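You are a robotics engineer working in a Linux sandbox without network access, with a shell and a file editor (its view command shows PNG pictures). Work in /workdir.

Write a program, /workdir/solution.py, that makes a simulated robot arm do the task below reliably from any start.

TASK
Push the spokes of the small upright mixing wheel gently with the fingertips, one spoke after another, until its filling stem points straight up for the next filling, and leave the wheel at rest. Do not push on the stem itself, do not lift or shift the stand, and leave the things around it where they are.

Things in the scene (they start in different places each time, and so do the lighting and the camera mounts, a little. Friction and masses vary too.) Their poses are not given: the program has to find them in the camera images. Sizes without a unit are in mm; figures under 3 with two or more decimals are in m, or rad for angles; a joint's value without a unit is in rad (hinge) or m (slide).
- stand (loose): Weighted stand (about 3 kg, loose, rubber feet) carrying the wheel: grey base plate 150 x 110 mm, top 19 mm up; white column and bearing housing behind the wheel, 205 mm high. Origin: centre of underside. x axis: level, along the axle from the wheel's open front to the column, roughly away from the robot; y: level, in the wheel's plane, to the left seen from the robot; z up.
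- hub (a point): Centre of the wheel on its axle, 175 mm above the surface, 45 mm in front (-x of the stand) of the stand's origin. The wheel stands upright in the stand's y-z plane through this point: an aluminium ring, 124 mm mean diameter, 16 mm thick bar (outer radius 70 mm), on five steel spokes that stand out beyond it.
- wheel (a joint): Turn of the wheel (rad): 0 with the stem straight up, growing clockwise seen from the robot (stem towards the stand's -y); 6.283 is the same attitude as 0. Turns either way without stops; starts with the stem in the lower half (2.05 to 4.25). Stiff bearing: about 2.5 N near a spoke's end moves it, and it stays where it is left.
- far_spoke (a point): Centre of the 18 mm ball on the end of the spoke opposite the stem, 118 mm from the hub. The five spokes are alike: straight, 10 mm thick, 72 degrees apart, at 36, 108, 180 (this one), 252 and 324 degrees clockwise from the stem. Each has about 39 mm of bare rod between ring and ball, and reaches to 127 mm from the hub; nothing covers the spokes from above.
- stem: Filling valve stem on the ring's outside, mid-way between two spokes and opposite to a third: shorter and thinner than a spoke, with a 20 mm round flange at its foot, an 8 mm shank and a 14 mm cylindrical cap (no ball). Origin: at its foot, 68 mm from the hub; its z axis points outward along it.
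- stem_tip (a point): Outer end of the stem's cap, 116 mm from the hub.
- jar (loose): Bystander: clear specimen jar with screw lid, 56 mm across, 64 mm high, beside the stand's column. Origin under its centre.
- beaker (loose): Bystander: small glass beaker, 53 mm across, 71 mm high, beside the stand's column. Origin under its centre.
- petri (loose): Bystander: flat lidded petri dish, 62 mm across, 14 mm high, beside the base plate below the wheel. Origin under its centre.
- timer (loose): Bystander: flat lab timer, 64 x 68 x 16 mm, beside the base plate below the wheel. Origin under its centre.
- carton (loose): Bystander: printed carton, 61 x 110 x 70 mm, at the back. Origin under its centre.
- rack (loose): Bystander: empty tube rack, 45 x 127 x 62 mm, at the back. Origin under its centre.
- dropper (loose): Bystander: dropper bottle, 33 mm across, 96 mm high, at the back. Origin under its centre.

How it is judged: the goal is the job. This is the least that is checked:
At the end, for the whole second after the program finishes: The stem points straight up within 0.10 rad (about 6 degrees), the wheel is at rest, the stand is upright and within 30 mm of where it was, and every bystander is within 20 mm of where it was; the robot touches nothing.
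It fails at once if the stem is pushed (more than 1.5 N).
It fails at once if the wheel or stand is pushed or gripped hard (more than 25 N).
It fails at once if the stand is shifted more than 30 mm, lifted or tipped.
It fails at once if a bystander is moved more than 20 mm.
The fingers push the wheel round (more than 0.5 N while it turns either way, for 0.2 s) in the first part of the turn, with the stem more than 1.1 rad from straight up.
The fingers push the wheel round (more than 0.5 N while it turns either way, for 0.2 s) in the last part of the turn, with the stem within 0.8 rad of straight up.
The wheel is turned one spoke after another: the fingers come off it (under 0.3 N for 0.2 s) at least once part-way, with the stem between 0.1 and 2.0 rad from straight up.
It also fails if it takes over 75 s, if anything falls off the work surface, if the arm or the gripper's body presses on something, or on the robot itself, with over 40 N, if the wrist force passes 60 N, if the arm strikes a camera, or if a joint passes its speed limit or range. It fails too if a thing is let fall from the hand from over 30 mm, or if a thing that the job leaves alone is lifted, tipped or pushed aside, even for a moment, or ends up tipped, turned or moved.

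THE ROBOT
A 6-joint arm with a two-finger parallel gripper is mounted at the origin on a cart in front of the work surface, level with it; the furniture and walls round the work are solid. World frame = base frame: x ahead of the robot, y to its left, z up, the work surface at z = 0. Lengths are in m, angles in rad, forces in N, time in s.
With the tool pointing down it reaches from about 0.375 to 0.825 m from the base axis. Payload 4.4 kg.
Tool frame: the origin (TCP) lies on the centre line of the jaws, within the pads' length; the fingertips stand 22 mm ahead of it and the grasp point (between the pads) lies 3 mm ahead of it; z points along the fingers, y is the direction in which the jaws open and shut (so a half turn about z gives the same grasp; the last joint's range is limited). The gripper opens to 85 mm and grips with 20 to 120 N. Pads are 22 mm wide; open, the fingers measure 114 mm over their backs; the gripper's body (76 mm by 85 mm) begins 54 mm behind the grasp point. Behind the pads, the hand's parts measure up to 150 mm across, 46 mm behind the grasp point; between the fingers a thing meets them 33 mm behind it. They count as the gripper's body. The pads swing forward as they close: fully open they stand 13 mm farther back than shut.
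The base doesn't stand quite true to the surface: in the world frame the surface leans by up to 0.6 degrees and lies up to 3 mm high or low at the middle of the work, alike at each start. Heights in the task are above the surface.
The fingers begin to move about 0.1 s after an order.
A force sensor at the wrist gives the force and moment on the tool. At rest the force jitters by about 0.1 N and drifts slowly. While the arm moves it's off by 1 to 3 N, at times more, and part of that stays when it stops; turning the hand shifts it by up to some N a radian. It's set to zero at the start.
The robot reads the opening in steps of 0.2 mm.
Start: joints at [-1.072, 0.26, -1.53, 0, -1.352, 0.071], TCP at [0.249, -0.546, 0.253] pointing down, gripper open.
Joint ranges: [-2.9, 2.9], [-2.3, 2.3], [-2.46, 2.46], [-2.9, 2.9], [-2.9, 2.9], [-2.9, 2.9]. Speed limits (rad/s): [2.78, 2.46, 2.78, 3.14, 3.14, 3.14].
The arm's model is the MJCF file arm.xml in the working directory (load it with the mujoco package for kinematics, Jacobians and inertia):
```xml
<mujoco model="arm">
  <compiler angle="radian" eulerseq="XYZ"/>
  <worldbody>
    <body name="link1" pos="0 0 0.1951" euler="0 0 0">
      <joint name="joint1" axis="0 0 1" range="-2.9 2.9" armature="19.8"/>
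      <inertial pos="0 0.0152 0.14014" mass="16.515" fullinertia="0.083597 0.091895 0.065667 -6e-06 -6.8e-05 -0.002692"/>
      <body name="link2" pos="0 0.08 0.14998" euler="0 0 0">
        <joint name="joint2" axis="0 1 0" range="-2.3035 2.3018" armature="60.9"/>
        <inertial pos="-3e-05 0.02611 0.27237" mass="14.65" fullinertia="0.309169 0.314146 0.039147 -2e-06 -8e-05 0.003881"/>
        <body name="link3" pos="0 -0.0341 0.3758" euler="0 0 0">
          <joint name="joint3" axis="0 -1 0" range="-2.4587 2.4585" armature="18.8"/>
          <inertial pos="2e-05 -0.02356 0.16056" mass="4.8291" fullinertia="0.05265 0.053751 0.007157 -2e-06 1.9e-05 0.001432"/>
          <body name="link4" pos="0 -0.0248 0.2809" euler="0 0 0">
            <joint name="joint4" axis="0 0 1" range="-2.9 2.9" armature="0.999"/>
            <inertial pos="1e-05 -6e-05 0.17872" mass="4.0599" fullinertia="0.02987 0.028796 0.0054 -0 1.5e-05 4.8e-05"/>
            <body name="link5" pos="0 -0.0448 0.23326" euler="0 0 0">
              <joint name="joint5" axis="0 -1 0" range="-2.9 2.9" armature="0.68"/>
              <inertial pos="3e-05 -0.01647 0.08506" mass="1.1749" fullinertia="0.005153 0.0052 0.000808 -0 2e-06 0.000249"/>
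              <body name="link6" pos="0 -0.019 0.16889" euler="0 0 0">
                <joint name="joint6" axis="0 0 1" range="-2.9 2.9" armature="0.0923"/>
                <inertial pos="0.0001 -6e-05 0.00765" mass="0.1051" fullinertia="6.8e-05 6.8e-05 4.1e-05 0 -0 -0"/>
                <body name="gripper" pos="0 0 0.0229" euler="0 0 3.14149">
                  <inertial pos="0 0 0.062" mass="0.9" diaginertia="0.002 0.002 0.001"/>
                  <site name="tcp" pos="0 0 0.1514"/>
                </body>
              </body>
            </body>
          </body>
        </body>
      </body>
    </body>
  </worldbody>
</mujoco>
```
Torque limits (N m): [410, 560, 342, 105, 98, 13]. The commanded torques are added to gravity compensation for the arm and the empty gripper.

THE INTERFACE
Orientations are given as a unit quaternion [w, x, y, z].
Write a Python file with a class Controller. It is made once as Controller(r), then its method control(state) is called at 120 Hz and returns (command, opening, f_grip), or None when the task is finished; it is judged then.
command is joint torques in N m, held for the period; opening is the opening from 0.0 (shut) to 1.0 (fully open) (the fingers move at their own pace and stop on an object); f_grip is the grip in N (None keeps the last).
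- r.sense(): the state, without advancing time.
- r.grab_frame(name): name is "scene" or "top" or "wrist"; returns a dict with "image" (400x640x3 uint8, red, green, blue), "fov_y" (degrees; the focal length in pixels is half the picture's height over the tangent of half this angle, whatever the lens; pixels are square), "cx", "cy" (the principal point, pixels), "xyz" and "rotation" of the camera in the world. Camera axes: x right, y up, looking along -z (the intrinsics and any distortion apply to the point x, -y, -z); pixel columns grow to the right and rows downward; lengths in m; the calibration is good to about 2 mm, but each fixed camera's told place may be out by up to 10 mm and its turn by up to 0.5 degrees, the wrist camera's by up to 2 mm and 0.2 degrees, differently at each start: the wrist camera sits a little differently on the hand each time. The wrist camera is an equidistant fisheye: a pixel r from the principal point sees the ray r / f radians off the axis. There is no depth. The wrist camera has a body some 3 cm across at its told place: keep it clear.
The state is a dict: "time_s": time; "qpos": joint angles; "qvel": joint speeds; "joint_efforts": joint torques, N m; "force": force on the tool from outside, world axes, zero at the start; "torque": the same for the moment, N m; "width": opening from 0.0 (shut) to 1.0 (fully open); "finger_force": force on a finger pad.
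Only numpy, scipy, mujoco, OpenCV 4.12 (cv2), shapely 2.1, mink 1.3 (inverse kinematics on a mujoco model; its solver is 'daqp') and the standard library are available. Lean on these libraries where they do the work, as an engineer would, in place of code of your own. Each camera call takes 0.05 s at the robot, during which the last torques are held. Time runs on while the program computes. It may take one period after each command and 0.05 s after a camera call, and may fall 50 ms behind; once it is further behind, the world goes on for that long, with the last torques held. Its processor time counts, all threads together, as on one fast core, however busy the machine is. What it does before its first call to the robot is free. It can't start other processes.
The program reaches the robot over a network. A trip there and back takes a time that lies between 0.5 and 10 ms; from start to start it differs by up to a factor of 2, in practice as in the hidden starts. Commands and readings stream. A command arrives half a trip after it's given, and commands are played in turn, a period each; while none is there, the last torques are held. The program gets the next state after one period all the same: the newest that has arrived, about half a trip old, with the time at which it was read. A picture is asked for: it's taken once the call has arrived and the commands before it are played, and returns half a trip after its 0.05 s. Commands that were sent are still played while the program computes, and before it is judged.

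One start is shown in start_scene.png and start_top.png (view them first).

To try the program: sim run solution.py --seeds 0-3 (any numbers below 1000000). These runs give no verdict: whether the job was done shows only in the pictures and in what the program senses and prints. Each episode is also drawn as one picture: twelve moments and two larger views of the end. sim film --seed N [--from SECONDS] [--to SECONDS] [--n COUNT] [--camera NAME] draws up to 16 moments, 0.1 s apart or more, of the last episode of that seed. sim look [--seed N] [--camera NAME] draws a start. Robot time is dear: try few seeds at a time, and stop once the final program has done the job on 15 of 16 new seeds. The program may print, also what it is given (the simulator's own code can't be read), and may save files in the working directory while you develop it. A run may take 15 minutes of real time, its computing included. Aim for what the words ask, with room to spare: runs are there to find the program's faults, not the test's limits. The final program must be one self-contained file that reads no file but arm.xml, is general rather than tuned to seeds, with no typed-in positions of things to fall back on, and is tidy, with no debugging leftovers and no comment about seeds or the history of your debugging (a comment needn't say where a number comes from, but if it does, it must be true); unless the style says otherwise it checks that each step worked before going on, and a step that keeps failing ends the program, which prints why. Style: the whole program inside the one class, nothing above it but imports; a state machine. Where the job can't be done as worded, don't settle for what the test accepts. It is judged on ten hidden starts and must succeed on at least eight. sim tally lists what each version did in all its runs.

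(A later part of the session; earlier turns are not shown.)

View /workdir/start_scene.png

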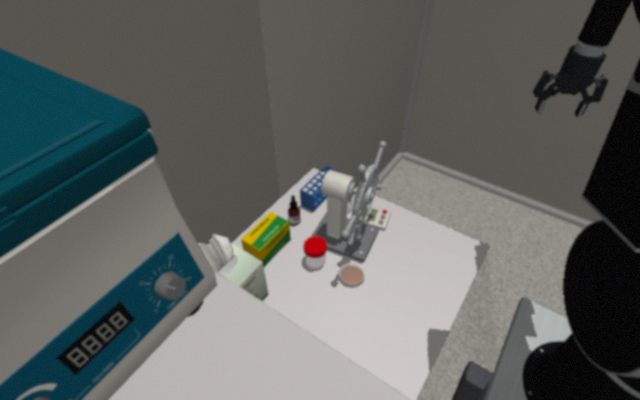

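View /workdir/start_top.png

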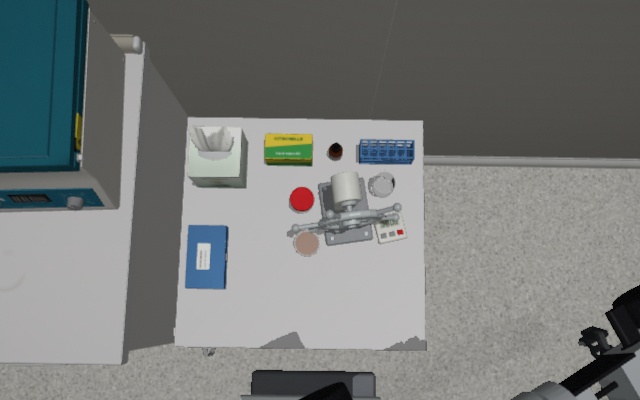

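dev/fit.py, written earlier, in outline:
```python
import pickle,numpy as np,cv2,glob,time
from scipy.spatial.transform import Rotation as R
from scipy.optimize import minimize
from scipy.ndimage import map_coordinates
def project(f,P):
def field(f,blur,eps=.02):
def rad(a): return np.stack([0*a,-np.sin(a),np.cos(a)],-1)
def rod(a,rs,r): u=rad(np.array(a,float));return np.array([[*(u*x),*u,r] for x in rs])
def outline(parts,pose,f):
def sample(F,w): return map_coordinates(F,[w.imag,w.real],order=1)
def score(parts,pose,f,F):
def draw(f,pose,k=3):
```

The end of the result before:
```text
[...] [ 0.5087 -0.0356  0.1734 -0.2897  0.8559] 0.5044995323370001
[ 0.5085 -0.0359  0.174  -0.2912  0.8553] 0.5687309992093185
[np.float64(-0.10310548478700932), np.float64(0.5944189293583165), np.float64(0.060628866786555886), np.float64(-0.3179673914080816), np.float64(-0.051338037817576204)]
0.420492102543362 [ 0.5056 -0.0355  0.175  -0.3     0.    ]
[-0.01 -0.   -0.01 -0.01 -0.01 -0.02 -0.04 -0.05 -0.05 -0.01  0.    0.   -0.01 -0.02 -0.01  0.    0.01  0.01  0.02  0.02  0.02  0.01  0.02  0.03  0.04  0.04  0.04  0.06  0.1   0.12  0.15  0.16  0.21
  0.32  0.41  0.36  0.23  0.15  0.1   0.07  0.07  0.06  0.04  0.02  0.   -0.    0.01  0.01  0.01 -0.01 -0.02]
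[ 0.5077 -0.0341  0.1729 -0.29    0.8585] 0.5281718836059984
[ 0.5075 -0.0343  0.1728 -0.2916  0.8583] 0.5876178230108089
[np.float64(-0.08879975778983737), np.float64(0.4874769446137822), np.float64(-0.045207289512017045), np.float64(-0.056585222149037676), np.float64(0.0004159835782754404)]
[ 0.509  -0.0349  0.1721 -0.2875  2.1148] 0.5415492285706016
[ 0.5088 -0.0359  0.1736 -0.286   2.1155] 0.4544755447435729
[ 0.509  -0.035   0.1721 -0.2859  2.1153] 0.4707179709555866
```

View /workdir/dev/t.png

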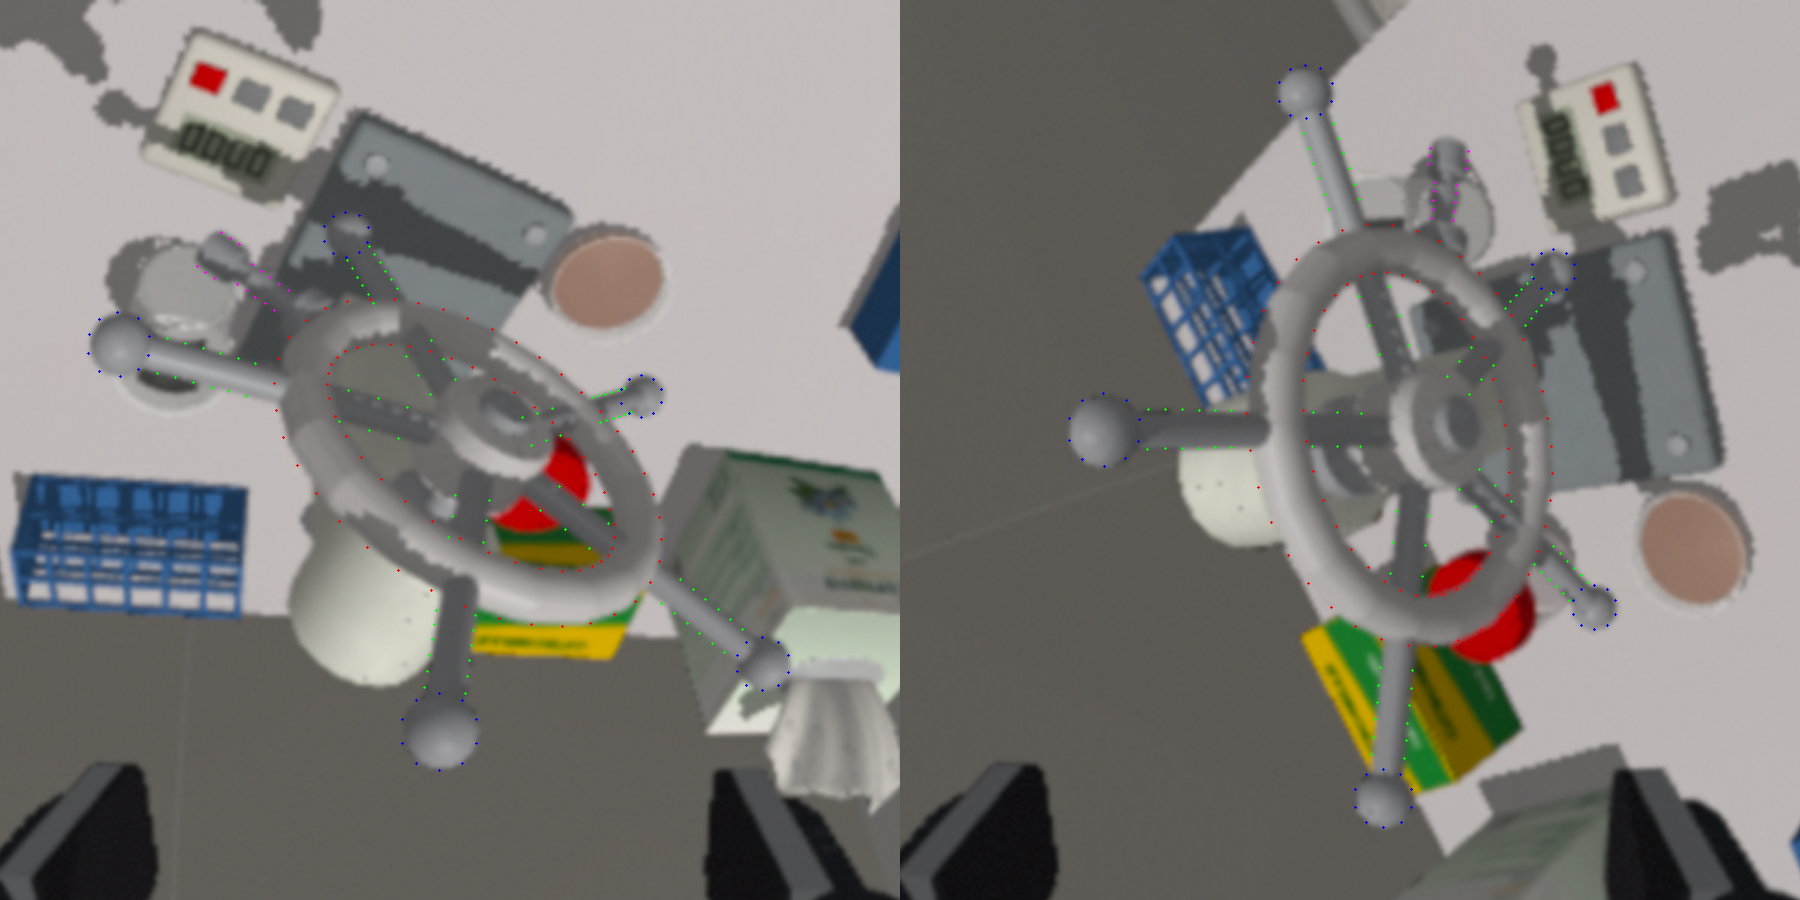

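```bash
cd /workdir; cat > dev/b.py <<'E'
import sys;sys.path.insert(0,'dev')
from fit import *
fr,log=pickle.load(open(glob.glob('dev/p1_*')[0],'rb'));pose=pickle.load(open('dev/pose0.pkl','rb'))
ims=[]
for f,z in((fr[6],.175),(fr[6],.017),(fr[1],.18),(fr[1],.017)):
    X,Y=np.meshgrid(np.arange(-.1,.1,.0005),np.arange(-.14,.14,.0005))
    P=R.from_euler('z',pose[3]).apply(np.c_[X.ravel()+.045,Y.ravel(),0*X.ravel()+z-.175])+pose[:3]
    w=project(f,P).reshape(X.shape);im=cv2.remap(f['image'][...,::-1].copy(),np.float32(w.real),np.float32(w.imag),cv2.INTER_CUBIC)
    im[::40,::4]=(0,0,255);im[::4,::40]=(0,0,255);im[:,200]=(255,0,0);ims.append(im)
cv2.imwrite('dev/t.png',np.hstack(ims))
E
python dev/b.py
```

View /workdir/dev/t.png

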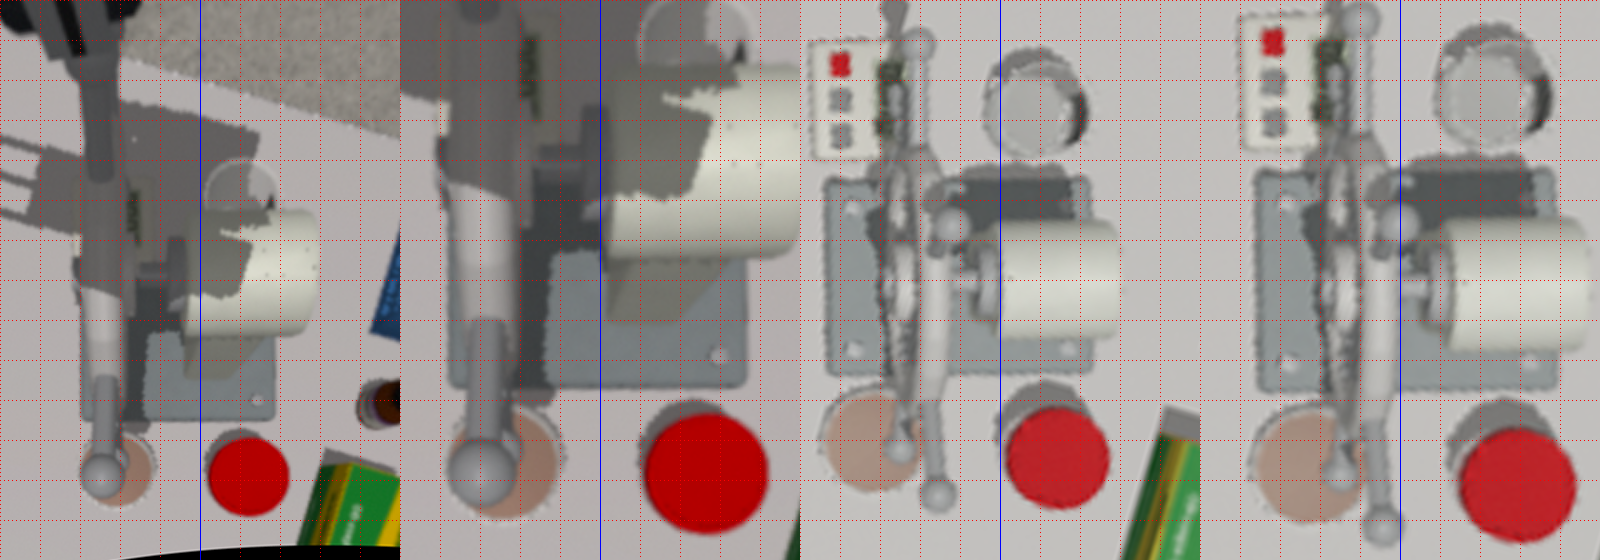

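```bash
cd /workdir; for s in $(seq 26 41); do f=$(sim look --seed $s --camera top | awk '{print $2}'); cp $f dev/top_$s.png; done
cat > dev/c2.py <<'E'
import sys;sys.path.insert(0,'dev')
from fit import *
from scipy.ndimage import maximum_filter
st,fr=pickle.load(open('dev/p0_0.pkl','rb'));fr['top']['name']='top'
def cands(f):
    cell=.003;H=35
    xs=np.arange(.375-H*cell,.825+H*cell,cell);ys=np.arange(-.45-H*cell,.45+H*cell,cell)
    X,Y=np.meshgrid(xs,ys)
    g=np.log(cv2.cvtColor(f['image'],cv2.COLOR_RGB2GRAY).astype(np.float32)+10)
    layers={.015:[((-.075,.055),(-.075,-.055)),((-.075,-.055),(0,-.055)),((0,-.055),(.075,-.055)),((.075,.055),(0,.055)),((0,.055),(-.075,.055))],
      .18:[((.05,-.03),(0,-.03)),((0,.03),(.05,.03)),((-.003,-.025),(-.003,.025))]}
    fields={}
    for z in layers:
        w=project(f,np.dstack([X,Y,np.full_like(X,z)]))
        im=map_coordinates(g,[w.imag,w.real],order=1,mode='nearest')
        G=(cv2.Sobel(im,-1,1,0)+1j*cv2.Sobel(im,-1,0,1))/8
        fields[z]=(G/np.hypot(abs(G),.02)).astype(np.complex64)
    S=[];yaws=np.arange(-.7,.71,.05);h,w=X.shape[0]-2*H,X.shape[1]-2*H
    for yaw in yaws:
        s=np.zeros((h,w),np.float32);n=0
        for z,segs in layers.items():
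            for a,b in segs:
                a,b=complex(*a)*np.exp(1j*yaw)/cell,complex(*b)*np.exp(1j*yaw)/cell
                nn=-1j*(b-a)/abs(b-a);D=fields[z].real*float(nn.real)+fields[z].imag*float(nn.imag)
                ps=np.linspace(a,b,12)
                e=sum(D[round(p.imag)+H:,round(p.real)+H:][:h,:w] for p in ps)/len(ps)
                s+=np.log(np.clip(e,.1,.8));n+=1
        S.append(np.exp(s/n))
    S=np.array(S);X=X[H:-H,H:-H];Y=Y[H:-H,H:-H];B=S.max(0);A=S.argmax(0)
    i,j=np.nonzero(B==maximum_filter(B,15));o=np.argsort(-B[i,j])[:6]
    return [(B[a,b],np.array([X[a,b]-.045*np.cos(yaws[A[a,b]]),Y[a,b]-.045*np.sin(yaws[A[a,b]]),.175,yaws[A[a,b]],0])) for a,b in zip(i[o],j[o])]
out=[]
for s in range(10,42):
    f=dict(fr['top']);f['image']=cv2.imread(f'dev/top_{s}.png')[...,::-1].copy()
    t=time.time();C=cands(f);F=field(f,.7);res=[]
    g=np.arange(-.006,.0061,.002);off=np.array([[x,y,0] for x in g for y in g])
    for sc,p in C:
        best=(-1,None)
        for dy in(-.05,0,.05):
            for th in np.arange(0,1.25,.08):
                q=p+[0,0,0,dy,th];o=[outline(x,q,f) for x in(SPK,BALL)];P=np.vstack([x[0] for x in o]);n=np.concatenate([x[1] for x in o])
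                v=(sample(F,project(f,P+off[:,None]))*n.conj()).real.mean(1);q[:3]+=off[v.argmax()]
                if v.max()>best[0]:best=(v.max(),q)
        res.append(best)
    print(s,np.round([c[0] for c in C],2),np.round([c[0] for c in res],2),C[0][1],round(time.time()-t,2))
    out.append(cv2.resize(draw(f,res[0][1],3)[390:930,720:1320],None,fx=.33,fy=.33,interpolation=cv2.INTER_AREA))
cv2.imwrite('dev/t.png',np.vstack([np.hstack(out[i*8:i*8+8]) for i in range(4)]))
E
python dev/c2.py
```

View /workdir/dev/t.png

```text
10 [0.59 0.43 0.39 0.38 0.37 0.37] [0.3  0.19 0.13 0.03 0.04 0.04] [ 0.5495 -0.0113  0.175  -0.15    0.    ] 0.75
11 [0.51 0.44 0.43 0.37 0.37 0.37] [ 0.32 -0.01  0.1   0.12  0.1   0.05] [ 0.4514  0.0051  0.175  -0.25    0.    ] 0.67
12 [0.53 0.37 0.37 0.37 0.37 0.37] [0.41 0.06 0.06 0.06 0.06 0.08] [ 0.4929  0.0659  0.175  -0.2     0.    ] 0.65
13 [0.45 0.35 0.34 0.33 0.33 0.32] [0.31 0.02 0.17 0.24 0.28 0.04] [ 0.5525  0.0337  0.175  -0.15    0.    ] 0.66
14 [0.62 0.4  0.39 0.37 0.36 0.35] [0.35 0.03 0.09 0.23 0.05 0.19] [ 0.5169 -0.0329  0.175   0.2     0.    ] 0.67
15 [0.57 0.37 0.35 0.34 0.34 0.33] [0.32 0.29 0.06 0.15 0.04 0.03] [ 0.5277  0.0424  0.175  -0.35    0.    ] 0.63
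16 [0.51 0.37 0.37 0.37 0.37 0.37] [0.33 0.04 0.04 0.04 0.05 0.05] [ 0.5222 -0.0195  0.175  -0.1     0.    ] 0.64
17 [0.45 0.37 0.37 0.37 0.37 0.37] [0.3  0.05 0.05 0.05 0.05 0.05] [ 0.5521 -0.0488  0.175  -0.05    0.    ] 0.67
18 [0.67 0.38 0.37 0.37 0.37 0.37] [0.38 0.22 0.05 0.06 0.06 0.06] [ 0.506   0.0223  0.175  -0.3     0.    ] 0.65
19 [0.54 0.37 0.37 0.37 0.37 0.37] [0.42 0.07 0.07 0.08 0.11 0.12] [ 0.4994  0.0561  0.175  -0.25    0.    ] 0.65
20 [0.68 0.36 0.34 0.32 0.31 0.31] [0.36 0.08 0.08 0.04 0.1  0.17] [0.495 0.003 0.175 0.    0.   ] 0.65
21 [0.48 0.37 0.37 0.37 0.37 0.37] [0.33 0.04 0.04 0.05 0.05 0.05] [ 0.518   0.0343  0.175  -0.3     0.    ] 0.69
22 [0.56 0.38 0.38 0.37 0.37 0.37] [0.36 0.04 0.07 0.11 0.14 0.05] [ 0.4802 -0.0495  0.175   0.1     0.    ] 0.65
23 [0.64 0.45 0.39 0.38 0.38 0.38] [ 0.35 -0.04  0.27  0.09  0.05  0.01] [ 0.5354  0.0441  0.175  -0.25    0.    ] 0.66
24 [0.43 0.43 0.38 0.35 0.35 0.33] [0.39 0.12 0.16 0.06 0.26 0.14] [ 0.5071 -0.0352  0.175   0.05    0.    ] 0.66
25 [0.58 0.57 0.56 0.4  0.4  0.39] [0.13 0.33 0.01 0.1  0.01 0.13] [0.4052 0.2595 0.175  0.1    0.    ] 0.67
26 [0.58 0.36 0.36 0.35 0.35 0.34] [ 0.29  0.1   0.05  0.3  -0.03  0.02] [ 0.5042 -0.0375  0.175   0.1     0.    ] 0.66
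27 [0.52 0.37 0.37 0.37 0.37 0.37] [0.31 0.13 0.18 0.17 0.12 0.12] [ 0.5375 -0.0023  0.175  -0.15    0.    ] 0.66
28 [0.58 0.46 0.42 0.37 0.37 0.37] [0.32 0.29 0.02 0.21 0.05 0.11] [ 0.5319  0.0629  0.175  -0.2     0.    ] 0.66
29 [0.6  0.37 0.37 0.37 0.37 0.37] [0.38 0.15 0.14 0.15 0.05 0.05] [ 0.4562 -0.0045  0.175  -0.1     0.    ] 0.65
30 [0.55 0.42 0.37 0.37 0.37 0.37] [0.35 0.36 0.06 0.06 0.06 0.06] [ 0.498 -0.018  0.175  0.     0.   ] 0.66
31 [0.4  0.4  0.39 0.37 0.37 0.37] [0.2  0.35 0.27 0.   0.06 0.06] [0.5101 0.0068 0.175  0.05   0.    ] 0.65
32 [0.57 0.38 0.37 0.37 0.37 0.37] [0.45 0.13 0.06 0.05 0.06 0.07] [ 0.4802  0.0195  0.175  -0.1     0.    ] 0.65
33 [0.55 0.48 0.37 0.37 0.37 0.37] [0.35 0.1  0.15 0.07 0.06 0.15] [ 0.4814  0.0081  0.175  -0.25    0.    ] 0.65
34 [0.56 0.53 0.49 0.37 0.37 0.37] [0.37 0.03 0.13 0.05 0.05 0.04] [0.4832 0.0315 0.175  0.1    0.    ] 0.67
35 [0.55 0.54 0.49 0.38 0.37 0.37] [0.34 0.01 0.1  0.01 0.14 0.12] [ 0.4934 -0.0201  0.175   0.25    0.    ] 0.65
36 [0.54 0.39 0.38 0.37 0.37 0.37] [0.34 0.01 0.18 0.05 0.04 0.04] [ 0.4712 -0.0225  0.175  -0.1     0.    ] 0.65
37 [0.51 0.5  0.45 0.37 0.37 0.37] [0.03 0.11 0.44 0.05 0.14 0.14] [0.423 0.252 0.175 0.    0.   ] 0.65
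38 [0.53 0.51 0.39 0.36 0.36 0.35] [0.02 0.12 0.28 0.02 0.02 0.05] [ 0.4385  0.2677  0.175  -0.15    0.    ] 0.66
39 [0.57 0.41 0.4  0.37 0.37 0.36] [ 0.31  0.03 -0.04  0.26  0.14  0.04] [ 0.5222 -0.0135  0.175  -0.1     0.    ] 0.63
40 [0.63 0.46 0.4  0.36 0.35 0.33] [0.38 0.02 0.14 0.06 0.08 0.03] [ 0.5226  0.0235  0.175  -0.4     0.    ] 0.64
41 [0.44 0.37 0.37 0.37 0.37 0.37] [0.31 0.28 0.14 0.14 0.09 0.07] [0.5139 0.0181 0.175  0.2    0.    ] 0.65
```

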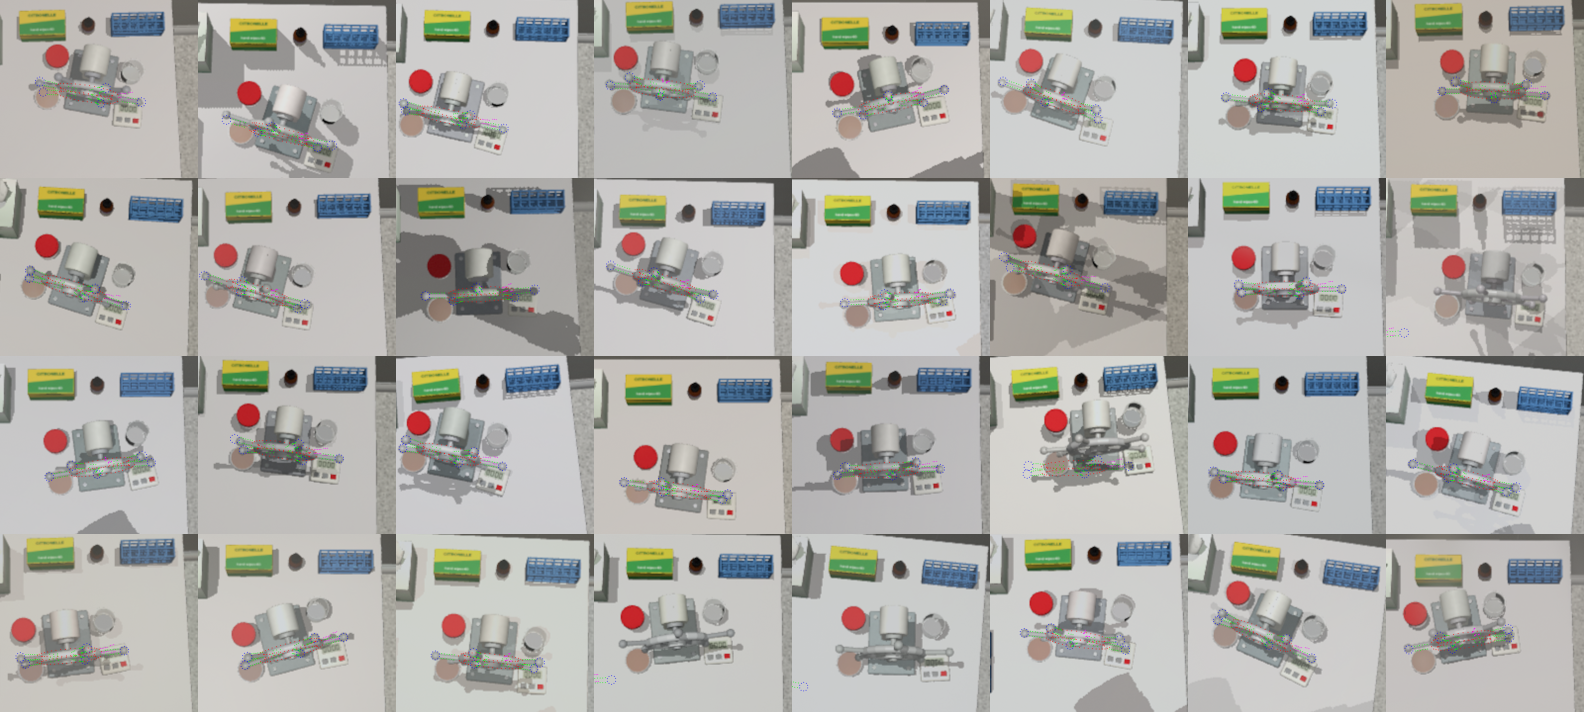

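```bash
cd /workdir; cat > solution.py <<'E'
from collections import Counter
from itertools import product

import cv2
import mink
import mujoco
import numpy as np
from scipy.interpolate import CubicSpline
from scipy.ndimage import map_coordinates, maximum_filter
from scipy.optimize import minimize
from scipy.spatial.transform import Rotation, Slerp


class Controller:
    """Turns the mixing wheel, spoke by spoke, until its stem points straight up.

    LOCATE -> VIEW -> MEASURE -> DECIDE -> HOVER -> DESCEND -> PUSH -> RETRACT -> VIEW ...
    until DECIDE finds the stem upright (DONE) or a step keeps failing (FAILED).

    Each state checks the step before it, may start one motion, and names the state that
    follows once that motion is over. The shut fingers point down, with their narrow side in
    the wheel's plane, and carry the ball of one spoke over the top of the wheel.

    A wheel pose is [hub x, hub y, hub z, stand yaw, wheel turn]. Points and directions in a
    picture are complex numbers, column + 1j * row.
    """

    # Wheel and stand (m, rad).
    HUB_HEIGHT = 0.175
    HUB_AHEAD = 0.045
    RING_RADIUS, BAR_RADIUS = 0.062, 0.008
    SPOKE_LENGTH, BALL_RADIUS, ROD_RADIUS = 0.118, 0.009, 0.005
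    PITCH = 2 * np.pi / 5
    SPOKE_ANGLES = PITCH * (np.arange(5) + 0.5)
    START_TURN = (2.05, 4.25)

    # Hand and strokes (m, rad, N).
    TIP_AHEAD = 0.022
    PAD_HALF_WIDTH = 0.011
    CLEAR_HEIGHT = 0.16         # fingertips above the hub when clear of the wheel
    STAND_OFF = 0.007           # gap to the spoke on the way down and up
    OVERLAP = 0.011             # fingertips below the centre of the ball
    EARLIEST_SPOKE = -0.77      # how far before the top a spoke may be picked up
    DESCENT_FORCE, PUSH_FORCE = 7.0, 13.0
    GRIP = 20.0

    # Acceptance of each step.
    TURN_TOLERANCE = 0.035
    ARRIVAL_TOLERANCE = 0.003
    SHIFT_TOLERANCE = 0.015
    MIN_STAND_SCORE, MIN_WHEEL_SCORE, MIN_STEM_SCORE = 0.05, 0.3, 0.2
    MAX_TRIES = 3
    LAST_STROKE_TIME = 60.0

    # Joint servo: gains per unit inertia, friction in N m.
    PERIOD = 1 / 120
    KP, KD, KI = 400.0, 32.0, 1800.0
    DRY_FRICTION = np.array([15.0, 24.0, 19.0, 5.4, 5.6, 0.55])
    VISCOUS_FRICTION = np.array([25.0, 35.0, 25.0, 3.5, 3.0, 0.3])
    MAX_TORQUE = np.array([410.0, 560.0, 342.0, 105.0, 98.0, 13.0])
    MAX_SPEED = np.array([0.9, 0.8, 0.9, 1.2, 1.2, 1.6])
    SETTLE_TIME = 0.2

    def __init__(self, r):
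        cv2.setNumThreads(1)
        self.robot = r
        self.model = mujoco.MjModel.from_xml_path("arm.xml")
        self.data = mujoco.MjData(self.model)
        self.ik_config = mink.Configuration(self.model)
        self.ik_task = mink.FrameTask("tcp", "site", 1.0, 0.3, lm_damping=1e-3)
        self.ik_limits = [mink.ConfigurationLimit(self.model)]
        self._build_wheel_model()

        self.handlers = {
            "LOCATE": self._locate, "VIEW": self._view, "MEASURE": self._measure,
            "DECIDE": self._decide, "HOVER": self._hover, "DESCEND": self._descend,
            "PUSH": self._push, "RETRACT": self._retract,
        }
        self.state = "LOCATE"
        self.failures = Counter()
        self.opening = 1.0
        self.motion = None
        self.blocked = False        # the last motion was stopped by its force limit
        self.viewpoints = []        # joint angles for looking at the wheel, best first
        self.wheel = None           # latest wheel pose
        self.first_hub = None
        self.stem_score = 0.0
        self.stroke = None          # (direction, first angle, last angle) of the pushed spoke
        self.expected_turn = None

        self.reading = r.sense()
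        self.force = np.array(self.reading["force"], float)
        self.goal = np.array(self.reading["qpos"], float)
        self.integral = np.zeros(6)

    def control(self, state):
        elapsed = np.clip(state["time_s"] - self.reading["time_s"], 0.0, 3 * self.PERIOD)
        self.reading = state
        self.force += 0.25 * (state["force"] - self.force)
        if self.motion is not None:
            torque = self._follow(elapsed)
        else:
            self.state = self.handlers[self.state]()
            if self.state in ("DONE", "FAILED"):
                return None
            torque = self._servo(self.goal)
        return torque, self.opening, self.GRIP

    # ------------------------------------------------------------------ states

    def _locate(self):
        """Find the stand roughly in the top camera and choose where to look at it from."""
        score, self.wheel = self._find_stand(self._grab("top"))
        if score < self.MIN_STAND_SCORE:
            return self._retry("the stand is not seen in the top camera", "LOCATE")
        self.viewpoints = self._plan_viewpoints(self._grab("wrist"))
        if not self.viewpoints:
            return self._fail("no view of the wheel is within reach")
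        position, rotation = self._tool_pose(self.goal)
        position[2] = self._clear_height() + 0.03
        return "VIEW" if self._move_tool([position], rotation, 0.8) else self._out_of_reach()

    def _view(self):
        """Go to the viewpoint, with the fingers open so that they do not hide the wheel."""
        if self._tool_pose(self.reading["qpos"])[0][2] < self._clear_height() - 0.02:
            return self._retry("the hand has not come clear of the wheel", "RETRACT")
        self.opening = 1.0
        path = np.linspace(self.goal, self.viewpoints[0], 9)
        self._start_motion(self._raised(path), 1.2)
        return "MEASURE"

    def _measure(self):
        """Fit the wheel in the wrist camera and tell which gap holds the stem."""
        if not self._arrived():
            return self._retry("the arm does not reach the viewpoint", "VIEW")
        frame = self._grab("wrist")
        score, pose = self._fit_wheel(frame, self.wheel)
        if score < self.MIN_WHEEL_SCORE or abs(pose[2] - self.HUB_HEIGHT) > 0.012:
            self.viewpoints.append(self.viewpoints.pop(0))
            return self._retry("the wheel is not recognised in the wrist camera", "VIEW")
        self.stem_score, pose[4] = self._find_stem(frame, pose)
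        self.wheel = pose
        if self.first_hub is None:
            self.first_hub = pose[:3].copy()
        print(f"{self.reading['time_s']:.1f} s: stem {pose[4]:+.3f} rad from straight up "
              f"(wheel match {score:.2f}, stem match {self.stem_score:.2f})")
        return "DECIDE"

    def _decide(self):
        """Judge the last stroke, then finish or plan the next one."""
        turn = self.wheel[4]
        expected, self.expected_turn = self.expected_turn, turn
        if np.linalg.norm(self.wheel[:3] - self.first_hub) > self.SHIFT_TOLERANCE:
            return self._fail("the stand has shifted")
        if abs(turn) <= self.TURN_TOLERANCE:
            if self.stem_score >= self.MIN_STEM_SCORE:
                print("Done: the stem points straight up.")
                return "DONE"
            self.viewpoints.append(self.viewpoints.pop(0))
            return self._retry("the stem is not seen on top of the wheel", "VIEW")
        if self.reading["time_s"] > self.LAST_STROKE_TIME:
            return self._fail(f"no time is left, with the stem at {turn:+.3f} rad")

        # Spoke angles count from the top, positive the way the wheel is to go.
        direction = -np.sign(turn)
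        first = self.EARLIEST_SPOKE + (
            direction * turn + self.PITCH / 2 - self.EARLIEST_SPOKE) % self.PITCH
        self.stroke = (direction, first, min(first + abs(turn), self.PITCH / 2))
        if expected is not None and abs(self._wrap(turn - expected)) > 0.15:
            return self._retry("the wheel does not turn as it is pushed", "HOVER")
        return "HOVER"

    def _hover(self):
        """Shut the fingers and bring them above the gap behind the spoke."""
        direction, first, _ = self.stroke
        self.opening = 0.0
        position = self._contact_position(direction, first, self.STAND_OFF)
        position[2] = self._clear_height()
        if not self._move_tool([position], self._push_rotation(), 1.4):
            return self._out_of_reach()
        return "DESCEND"

    def _descend(self):
        """Lower the fingertips behind the spoke without touching it."""
        if self.reading["width"] > 0.03:
            return self._retry("the fingers do not shut", "HOVER")
        if not self._arrived():
            return self._retry("the hand does not arrive above the spoke", "HOVER")
        direction, first, _ = self.stroke
        position = self._contact_position(direction, first, self.STAND_OFF)
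        if not self._move_tool([position], self._push_rotation(), 1.3, self.DESCENT_FORCE):
            return self._out_of_reach()
        return "PUSH"

    def _push(self):
        """Close the gap and carry the spoke along its arc."""
        if self.blocked or not self._arrived():
            return self._retry("the fingers do not get down beside the spoke", "RETRACT")
        direction, first, last = self.stroke
        angles = np.linspace(first, last, 2 + int((last - first) / 0.06))
        positions = [self._contact_position(direction, angle) for angle in angles]
        duration = 1.2 + 1.8 * (last - first)
        if not self._move_tool(positions, self._push_rotation(), duration, self.PUSH_FORCE):
            return self._out_of_reach()
        self.expected_turn = self.wheel[4] + direction * (last - first)
        return "RETRACT"

    def _retract(self):
        """Back off from the spoke and rise clear of the wheel."""
        if self.stroke is None:
            return self._fail("the hand cannot be raised")
        if self.blocked:
            print("The stroke met too much force and was stopped.")
        position, rotation = self._tool_pose(self.goal)
        backed = position - self.stroke[0] * self.STAND_OFF * self._clockwise()
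        above = np.array([*backed[:2], self._clear_height()])
        if not self._move_tool([backed, above], rotation, 1.3):
            return self._out_of_reach()
        return "VIEW"

    def _retry(self, reason, next_state):
        self.failures[reason] += 1
        if self.failures[reason] >= self.MAX_TRIES:
            return self._fail(reason)
        print(f"Trying again: {reason}.")
        return next_state

    def _out_of_reach(self):
        return self._fail(f"the motion of {self.state} is out of reach")

    @staticmethod
    def _fail(reason):
        print(f"Stopped: {reason}.")
        return "FAILED"

    # ---------------------------------------------------------------- geometry

    @staticmethod
    def _wrap(angle):
        return (angle + np.pi) % (2 * np.pi) - np.pi

    def _clockwise(self):
        """Level direction in which the top of the wheel moves as its turn grows."""
        return np.array([np.sin(self.wheel[3]), -np.cos(self.wheel[3]), 0.0])

    def _clear_height(self):
        return self.wheel[2] + self.CLEAR_HEIGHT + self.TIP_AHEAD

    def _push_rotation(self):
        """Tool down, jaws along the axle; of the two ways, the nearer to the present one."""
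        across, down = self._clockwise(), np.array([0.0, 0.0, -1.0])
        across *= np.copysign(1.0, across @ self._tool_pose(self.goal)[1].as_matrix()[:, 0])
        return Rotation.from_matrix(np.column_stack([across, np.cross(down, across), down]))

    def _contact_position(self, direction, angle, gap=0.0):
        """TCP position that puts the fingers `gap` behind a spoke standing at `angle`."""
        # While the ball climbs, the pads climb a little faster, so that friction helps it.
        overlap = self.OVERLAP + 0.012 * max(0.0, -angle)
        # Well past the top it is the fingers' lower edge that touches, on the rod.
        behind = max(self.BALL_RADIUS, (self.ROD_RADIUS + overlap * np.sin(angle)) / np.cos(angle))
        across = self.SPOKE_LENGTH * np.sin(angle) - behind - self.PAD_HALF_WIDTH - gap
        up = self.SPOKE_LENGTH * np.cos(angle) - overlap + self.TIP_AHEAD
        return self.wheel[:3] + direction * across * self._clockwise() + [0.0, 0.0, up]

    def _plan_viewpoints(self, frame):
        """Reachable joint angles that aim the wrist camera at the hub, most face-on first."""
        tool_position, tool_rotation = self._tool_pose(self.reading["qpos"])
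        mount_offset = tool_rotation.inv().apply(frame["xyz"] - tool_position)
        mount_rotation = tool_rotation.inv() * frame["rotation"]
        hub, yaw = self.wheel[:3], self.wheel[3]
        bearing = np.arctan2(hub[1], hub[0])
        views = []
        for swing in (-0.6, -0.35, 0.35, 0.6):
            azimuth = bearing + swing
            seed = np.array([bearing, -0.5, -2.1, 0.0, -1.0, np.copysign(2.2, swing)])
            for elevation in np.radians([44, 47, 50, 53, 56, 60]):
                # The picture is upside down, which keeps the wrist away from the robot's base,
                # and the hub is 0.15 rad off its centre, on the side away from the fingers.
                camera = Rotation.from_euler(
                    "ZXX", [azimuth + np.pi / 2, elevation - np.pi / 2, -0.15])
                back = Rotation.from_euler("ZY", [azimuth, elevation]).apply([-0.33, 0.0, 0.0])
                rotation = camera * mount_rotation.inv()
                position = hub + back - rotation.apply(mount_offset)
                q = self._solve_ik(position, rotation, seed)
                if (q is not None and position[2] > self._clear_height() - 0.012
                        and np.all(np.abs(q) < [1.2, 0.9, 2.38, 1.2, 2.0, 2.8])):
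                    views.append((np.cos(elevation) * np.cos(azimuth - yaw), q))
                    break
        views.sort(key=lambda view: -view[0])
        return [q for _, q in views]

    # ------------------------------------------------------------------ motion

    def _tool_pose(self, q):
        self.data.qpos[:] = q
        mujoco.mj_kinematics(self.model, self.data)
        site = self.data.site("tcp")
        return site.xpos.copy(), Rotation.from_matrix(site.xmat.reshape(3, 3))

    def _solve_ik(self, position, rotation, seed):
        self.ik_config.update(seed)
        self.ik_task.set_target(mink.SE3(np.r_[rotation.as_quat(scalar_first=True), position]))
        for _ in range(30):
            step = mink.solve_ik(self.ik_config, [self.ik_task], 1.0, "daqp", 1e-4,
                                 limits=self.ik_limits)
            self.ik_config.integrate_inplace(step, 1.0)
            if np.linalg.norm(self.ik_task.compute_error(self.ik_config)) < 2e-5:
                return self.ik_config.q.copy()
        return None

    def _arrived(self):
        error = self._tool_pose(self.goal)[0] - self._tool_pose(self.reading["qpos"])[0]
        return np.linalg.norm(error) < self.ARRIVAL_TOLERANCE

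    def _raised(self, path):
        """The joint path, with inner points that sag below its two ends lifted."""
        poses = [self._tool_pose(q) for q in path]
        floors = np.linspace(poses[0][0][2], poses[-1][0][2], len(path))
        for i in range(1, len(path) - 1):
            position, rotation = poses[i]
            position[2] = max(position[2], floors[i])
            lifted = self._solve_ik(position, rotation, path[i])
            if lifted is not None:
                path[i] = lifted
        return path

    def _move_tool(self, positions, rotation, duration, force_limit=np.inf):
        """Start moving the TCP through `positions`; False if the arm cannot follow them."""
        start, start_rotation = self._tool_pose(self.goal)
        corners = np.array([start, *positions])
        lengths = np.r_[0.0, np.cumsum(np.linalg.norm(np.diff(corners, axis=0), axis=1) + 1e-6)]
        shares = np.linspace(0.0, 1.0, int(np.clip(lengths[-1] / 0.004, 8, 30)))[1:]
        turning = Slerp([0.0, 1.0], Rotation.concatenate([start_rotation, rotation]))
        path = [self.goal]
        for share in shares:
            position = [np.interp(share * lengths[-1], lengths, axis) for axis in corners.T]
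            q = self._solve_ik(position, turning(share), path[-1])
            if q is None or np.abs(q - path[-1]).max() > 0.4:
                return False
            path.append(q)
        self._start_motion(np.array(path), duration, force_limit)
        return True

    def _start_motion(self, path, duration, force_limit=np.inf):
        """Play a joint path in `duration`, or slower if the joint speeds call for it."""
        spline = CubicSpline(np.linspace(0.0, 1.0, len(path)), path)
        u = np.linspace(0.0, 1.0, 50)
        share, rate, _ = self._minimum_jerk(u)
        needed = np.max(np.abs(spline(share, 1)) * rate[:, None] / self.MAX_SPEED)
        self.motion = {"spline": spline, "duration": max(duration, needed), "clock": 0.0,
                       "force_limit": force_limit, "force_zero": self.force.copy()}
        self.blocked = False

    @staticmethod
    def _minimum_jerk(u):
        """Share of the way at the share u of the time, and its two derivatives."""
        return (u**3 * (10 - 15 * u + 6 * u**2), 30 * (u * (1 - u))**2,
                60 * u * (1 - u) * (1 - 2 * u))

    def _follow(self, elapsed):
        """Torque for one period of the running motion; ends it when over or blocked."""
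        motion = self.motion
        motion["clock"] += elapsed
        spline, duration = motion["spline"], motion["duration"]
        share, rate, growth = self._minimum_jerk(min(1.0, motion["clock"] / duration))
        self.goal = spline(share)
        self.blocked = np.linalg.norm(self.force - motion["force_zero"]) > motion["force_limit"]
        if self.blocked or motion["clock"] > duration + self.SETTLE_TIME:
            if self.blocked:
                self.goal = np.array(self.reading["qpos"], float)
            self.motion = None
            self.integral[:] = 0.0
            return self._servo(self.goal)
        self.integral += self.KI * (self.goal - self.reading["qpos"]) * elapsed
        slope = spline(share, 1)
        acceleration = (spline(share, 2) * rate**2 + slope * growth) / duration**2
        return self._servo(self.goal, slope * rate / duration, acceleration)

    def _servo(self, q, speed=0.0, acceleration=0.0):
        """Computed torque, with the joints' friction fed forward."""
        self.data.qpos[:] = self.reading["qpos"]
        mujoco.mj_forward(self.model, self.data)
        demand = (acceleration + self.KP * (q - self.reading["qpos"])
                  + self.KD * (speed - self.reading["qvel"]) + self.integral)
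        torque = np.zeros(6)
        mujoco.mj_mulM(self.model, self.data, torque, demand)
        torque += self.DRY_FRICTION * np.tanh(speed / 0.004) + self.VISCOUS_FRICTION * speed
        return np.clip(torque, -0.6 * self.MAX_TORQUE, 0.6 * self.MAX_TORQUE)

    # ------------------------------------------------------------------ vision

    def _build_wheel_model(self):
        """The wheel as rows of [centre, axis, radius, is a ball], in its own frame."""
        def radial(angle):
            return np.array([0.0, -np.sin(angle), np.cos(angle)])

        def rod(angle, distances, radius):
            return [[*(d * radial(angle)), *radial(angle), radius, 0] for d in distances]

        self.ring = np.array([
            [*(self.RING_RADIUS * radial(a)), *radial(a + np.pi / 2), self.BAR_RADIUS, 0]
            for a in np.linspace(0.0, 2 * np.pi, 40, endpoint=False) + 0.08])
        bare = np.r_[np.linspace(0.032, 0.048, 3), np.linspace(0.078, 0.105, 6)]
        rods = [row for a in self.SPOKE_ANGLES for row in rod(a, bare, self.ROD_RADIUS)]
        # A ball has no axis of its own: its rows hold directions in the camera's frame.
        balls = [[*(self.SPOKE_LENGTH * radial(a)), np.cos(b), np.sin(b), 0, self.BALL_RADIUS, 1]
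                 for a, b in product(self.SPOKE_ANGLES, np.arange(5) * np.pi / 5)]
        self.spokes = np.array(rods + balls)
        self.whole = np.vstack([self.ring, self.spokes])
        self.stem = np.array(rod(0.0, np.linspace(0.082, 0.098, 7), 0.004)
                             + rod(0.0, np.linspace(0.105, 0.114, 5), 0.007))

    def _grab(self, name):
        frame = dict(self.robot.grab_frame(name))
        frame["rotation"] = Rotation.from_quat(frame["rotation"], scalar_first=True)
        frame["focal"] = frame["image"].shape[0] / 2 / np.tan(np.radians(frame["fov_y"]) / 2)
        frame["fisheye"] = name == "wrist"
        return frame

    @staticmethod
    def _project(frame, points):
        local = (points - frame["xyz"]) @ frame["rotation"].as_matrix()
        ray = (local[..., 0] - 1j * local[..., 1]) / -local[..., 2]
        if frame["fisheye"]:
            ray *= np.arctan(np.abs(ray)) / (np.abs(ray) + 1e-12)
        return frame["focal"] * ray + frame["cx"] + 1j * frame["cy"]

    @staticmethod
    def _sample(picture, pixels, mode="constant"):
        return map_coordinates(picture, [pixels.imag, pixels.real], order=1, mode=mode)

    @staticmethod
    def _gradient(picture):
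        return (cv2.Sobel(picture, -1, 1, 0) + 1j * cv2.Sobel(picture, -1, 0, 1)) / 8

    def _edge_field(self, frame, blur):
        """Edge normals with their angle doubled, so blind to which side is the darker."""
        log_image = np.log(frame["image"].astype(np.float32) + 15)
        gradient = self._gradient(cv2.GaussianBlur(log_image, (0, 0), 0.6))
        field = (gradient**2).mean(2) / ((np.abs(gradient)**2).mean(2) + 0.02**2)
        return (cv2.GaussianBlur(field.real, (0, 0), blur)
                + 1j * cv2.GaussianBlur(field.imag, (0, 0), blur))

    def _match(self, frame, field, parts, pose, shifts=np.zeros((1, 3))):
        """How well the parts' outline lies on edges (up to 1), for each shift of the pose."""
        attitude = Rotation.from_euler("ZX", pose[3:])
        centres = attitude.apply(parts[:, :3]) + pose[:3]
        axes = np.where(parts[:, 7:] > 0, frame["rotation"].apply(parts[:, 3:6]),
                        attitude.apply(parts[:, 3:6]))
        sideways = np.cross(axes, centres - frame["xyz"])
        sideways *= parts[:, 6:7] / np.linalg.norm(sideways, axis=1, keepdims=True)
        outline = np.vstack([centres + sideways, centres - sideways])
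        along = (self._project(frame, outline + 1e-3 * np.vstack([axes, axes]))
                 - self._project(frame, outline))
        edges = self._sample(field, self._project(frame, outline + shifts[:, None]))
        return -(edges * np.exp(-2j * np.angle(along))).real.mean(1)

    def _best_match(self, frame, field, parts, poses, reach=0.0, step=1.0):
        """The best (score, pose) among the poses, each shifted over a level grid."""
        grid = np.arange(-reach, reach + step / 2, step)
        shifts = np.array(list(product(grid, grid, [0.0])))
        scores = np.array([self._match(frame, field, parts, pose, shifts) for pose in poses])
        i, j = np.unravel_index(scores.argmax(), scores.shape)
        return scores[i, j], poses[i] + np.r_[shifts[j], 0.0, 0.0]

    def _stand_candidates(self, frame):
        """(score, wheel pose) of the places in reach most like the stand seen from above."""
        cell, border = 0.003, 35
        margin = cell * border
        x, y = np.meshgrid(np.arange(0.375 - margin, 0.825 + margin, cell),
                           np.arange(-0.45 - margin, 0.45 + margin, cell))
        inner = np.s_[border:-border, border:-border]
        rows, columns = x[inner].shape
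        grey = np.log(cv2.cvtColor(frame["image"], cv2.COLOR_RGB2GRAY).astype(np.float32) + 10)
        # By height, edges of the dark plate and of the bright housing: ends as x + 1j * y in
        # the stand's frame, in the order that puts the brighter side on the right.
        outlines = {
            0.015: [(-0.075 + 0.055j, -0.075 - 0.055j), (-0.075 - 0.055j, -0.055j),
                    (-0.055j, 0.075 - 0.055j), (0.075 + 0.055j, 0.055j),
                    (0.055j, -0.075 + 0.055j)],
            0.18: [(0.05 - 0.03j, -0.03j), (0.03j, 0.05 + 0.03j),
                   (-0.003 - 0.025j, -0.003 + 0.025j)],
        }
        yaws = np.arange(-0.7, 0.71, 0.05)
        support = np.zeros((len(yaws), rows, columns), np.float32)
        for height, edges in outlines.items():
            pixels = self._project(frame, np.dstack([x, y, np.full_like(x, height)]))
            gradient = self._gradient(self._sample(grey, pixels, "nearest"))
            gradient /= np.hypot(np.abs(gradient), 0.02)
            for (k, yaw), ends in product(enumerate(yaws), edges):
                a, b = np.array(ends) * np.exp(1j * yaw) / cell
                rise = (gradient * complex(1j * abs(b - a) / (b - a))).real
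                total = sum(rise[round(p.imag) + border:, round(p.real) + border:][:rows, :columns]
                            for p in np.linspace(a, b, 12))
                support[k] += np.log(np.clip(total / 12, 0.1, 0.8))
        saturation = cv2.cvtColor(frame["image"], cv2.COLOR_RGB2HSV)[..., 1] / 255
        colourless = 1 - cv2.blur(self._sample(saturation, pixels), (15, 15))[inner]
        score = np.exp(support.max(0) / sum(map(len, outlines.values()))) * colourless
        peaks = np.argwhere(score == maximum_filter(score, 15))
        candidates = []
        for i, j in sorted(peaks, key=lambda peak: -score[tuple(peak)])[:6]:
            yaw = yaws[support[:, i, j].argmax()]
            hub = x[inner][i, j] + 1j * y[inner][i, j] - self.HUB_AHEAD * np.exp(1j * yaw)
            candidates.append((score[i, j], np.array([hub.real, hub.imag, self.HUB_HEIGHT, yaw, 0])))
        return candidates

    def _find_stand(self, frame):
        """Rough (score, wheel pose): the stand-like place that also shows the spokes."""
        field = self._edge_field(frame, 0.7)
        found = []
        for stand_score, guess in self._stand_candidates(frame):
            poses = [guess + [0, 0, 0, yaw, turn]
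                     for yaw, turn in product((-0.05, 0.0, 0.05), np.arange(0, self.PITCH, 0.08))]
            score, pose = self._best_match(frame, field, self.spokes, poses, 0.006, 0.002)
            found.append((stand_score * score, pose))
        return max(found, key=lambda item: item[0])

    def _fit_wheel(self, frame, guess):
        """Exact (score, wheel pose) near the guess; the turn holds up to a multiple of PITCH."""
        field = self._edge_field(frame, 1.2)
        found = []
        for yaw in np.arange(-0.15, 0.16, 0.05):
            _, ring = self._best_match(frame, field, self.ring, [guess + [0, 0, 0, yaw, 0]],
                                       0.045, 0.003)
            poses = [np.r_[ring[:4], turn] for turn in np.arange(0, self.PITCH, 0.03)]
            found.append(self._best_match(frame, field, self.whole, poses))
        score, pose = max(found, key=lambda item: item[0])

        scale = np.array([0.002, 0.002, 0.002, 0.02, 0.02])
        options = {"initial_simplex": np.vstack([np.zeros(5), np.eye(5)]),
                   "xatol": 0.03, "fatol": 1e-3}
        for field in (field, self._edge_field(frame, 0.5)):
            fit = minimize(lambda v: -self._match(frame, field, self.whole, pose + v * scale)[0],
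                           np.zeros(5), method="Nelder-Mead", options=options)
            score, pose = -fit.fun, pose + fit.x * scale
        return score, pose

    def _find_stem(self, frame, pose):
        """(score, turn) of the gap that shows the stem; a close call goes to the expected one."""
        field = self._edge_field(frame, 0.5)
        turns = self._wrap(pose[4] + self.PITCH * np.arange(5))
        scores = np.array([self._match(frame, field, self.stem, np.r_[pose[:4], turn])[0]
                           for turn in turns])
        if self.expected_turn is None:
            centre, spread = np.mean(self.START_TURN), np.ptp(self.START_TURN) / 2 + 0.05
        else:
            centre, spread = self.expected_turn, self.PITCH / 2
        best = np.argmax(scores + 0.25 * (np.abs(self._wrap(turns - centre)) <= spread))
        return scores[best], turns[best]
E
cat > dev/off.py <<'E'
import sys,pickle,glob,time,numpy as np,cv2
sys.path.insert(0,'.')
from solution import Controller
from scipy.spatial.transform import Rotation as R
np.set_printoptions(precision=3,suppress=True,linewidth=200)
st,fr=pickle.load(open('dev/p0_0.pkl','rb'));f1,_=pickle.load(open(glob.glob('dev/p1_*')[0],'rb'))
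class Rb:
    def sense(s):return st
    def grab_frame(s,n):return fr[n]
c=Controller(Rb())
for s in (13,24,25,30,31,37,38):
    f=c._grab('top');f['image']=cv2.imread(f'dev/top_{s}.png')[...,::-1].copy();t=time.time();print(s,c._find_stand(f),time.time()-t)
sc,g=c._find_stand(c._grab('top'));print(sc,g);w0=fr['wrist']
for k in(3,4):
    fr['wrist']=f1[k];f=c._grab('wrist');t=time.time();s,p=c._fit_wheel(f,g);print(s,p,c._find_stem(f,p),time.time()-t)
fr['wrist']=w0
# kinematic dry run
def play(c,info):
    m=c.motion;qs=m['spline'](np.linspace(0,1,40));P=np.array([c._tool_pose(q)[0] for q in qs])
    c.goal=qs[-1];c.reading=dict(c.reading,qpos=qs[-1],width=0);c.motion=None
    return f"{info} T{m['duration']:.1f} z{P[:,2].min():.3f}",qs
for x,y,yaw in [(x,y,w) for x in(.43,.5,.58) for y in(-.08,.08) for w in(-.45,0,.4)]:
    c=Controller(Rb());pose=np.array([x,y,.175,yaw,2.5]);c._find_stand=lambda f:(1,pose.copy());out=[];Q=[]
    t=time.time();n=c._locate()
    if n=='FAILED':print(x,y,yaw,'fail');continue
    play(c,'');c.first_hub=pose[:3]
    for h in (c._view,c._decide,c._hover,c._descend,c._push,c._retract,c._view):
        n=h()
        if c.motion:a,qs=play(c,h.__name__[1:4]);out.append(a);Q.append(qs)
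        if n=='FAILED':break
    print(x,y,yaw,len(c.viewpoints),c.viewpoints[0],'|'.join(out),abs(np.vstack(Q)).max(0))
E
python dev/off.py
```

```text
13 (np.float64(0.13192714256986224), array([ 0.555,  0.032,  0.175, -0.1  ,  0.08 ])) 0.9559922218322754
24 (np.float64(0.1670732161025593), array([ 0.507, -0.029,  0.175,  0.   ,  0.96 ])) 0.7483775615692139
25 (np.float64(0.1875662904450548), array([ 0.489, -0.05 ,  0.175, -0.1  ,  0.4  ])) 0.665435791015625
30 (np.float64(0.18819917958002902), array([ 0.5  , -0.022,  0.175,  0.05 ,  1.12 ])) 0.5692548751831055
31 (np.float64(0.1336929496120598), array([ 0.556, -0.053,  0.175,  0.1  ,  0.24 ])) 0.5607352256774902
37 (np.float64(0.19097911622194236), array([0.518, 0.   , 0.175, 0.1  , 0.64 ])) 0.5533492565155029
38 (np.float64(0.10598270253120887), array([ 0.488, -0.113,  0.175,  0.1  ,  0.88 ])) 0.5462589263916016
0.2668879560290733 [ 0.514 -0.035  0.175 -0.3    0.88 ]
0.5667095680976392 [ 0.509 -0.036  0.174 -0.291  0.855] (np.float64(0.5951883408801185), np.float64(2.1119738127896532)) 0.37337803840637207
0.5903126390860651 [ 0.508 -0.034  0.173 -0.291  0.859] (np.float64(0.5191063538209302), np.float64(2.1153058550278816)) 0.4003169536590576
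Traceback (most recent call last):
  File "/workdir/dev/off.py", line 24, in <module>
    t=time.time();n=c._locate()
                    ~~~~~~~~~^^
  File "/workdir/solution.py", line 116, in _locate
    self.viewpoints = self._plan_viewpoints(self._grab("wrist"))
                      ~~~~~~~~~~~~~~~~~~~~~^^^^^^^^^^^^^^^^^^^^^
  File "/workdir/solution.py", line 279, in _plan_viewpoints
    camera = Rotation.from_euler(
  File "scipy/spatial/transform/_rotation.pyx", line 1423, in scipy.spatial.transform._rotation.Rotation.from_euler
ValueError: Expected consecutive axes to be different, got ZXX
```

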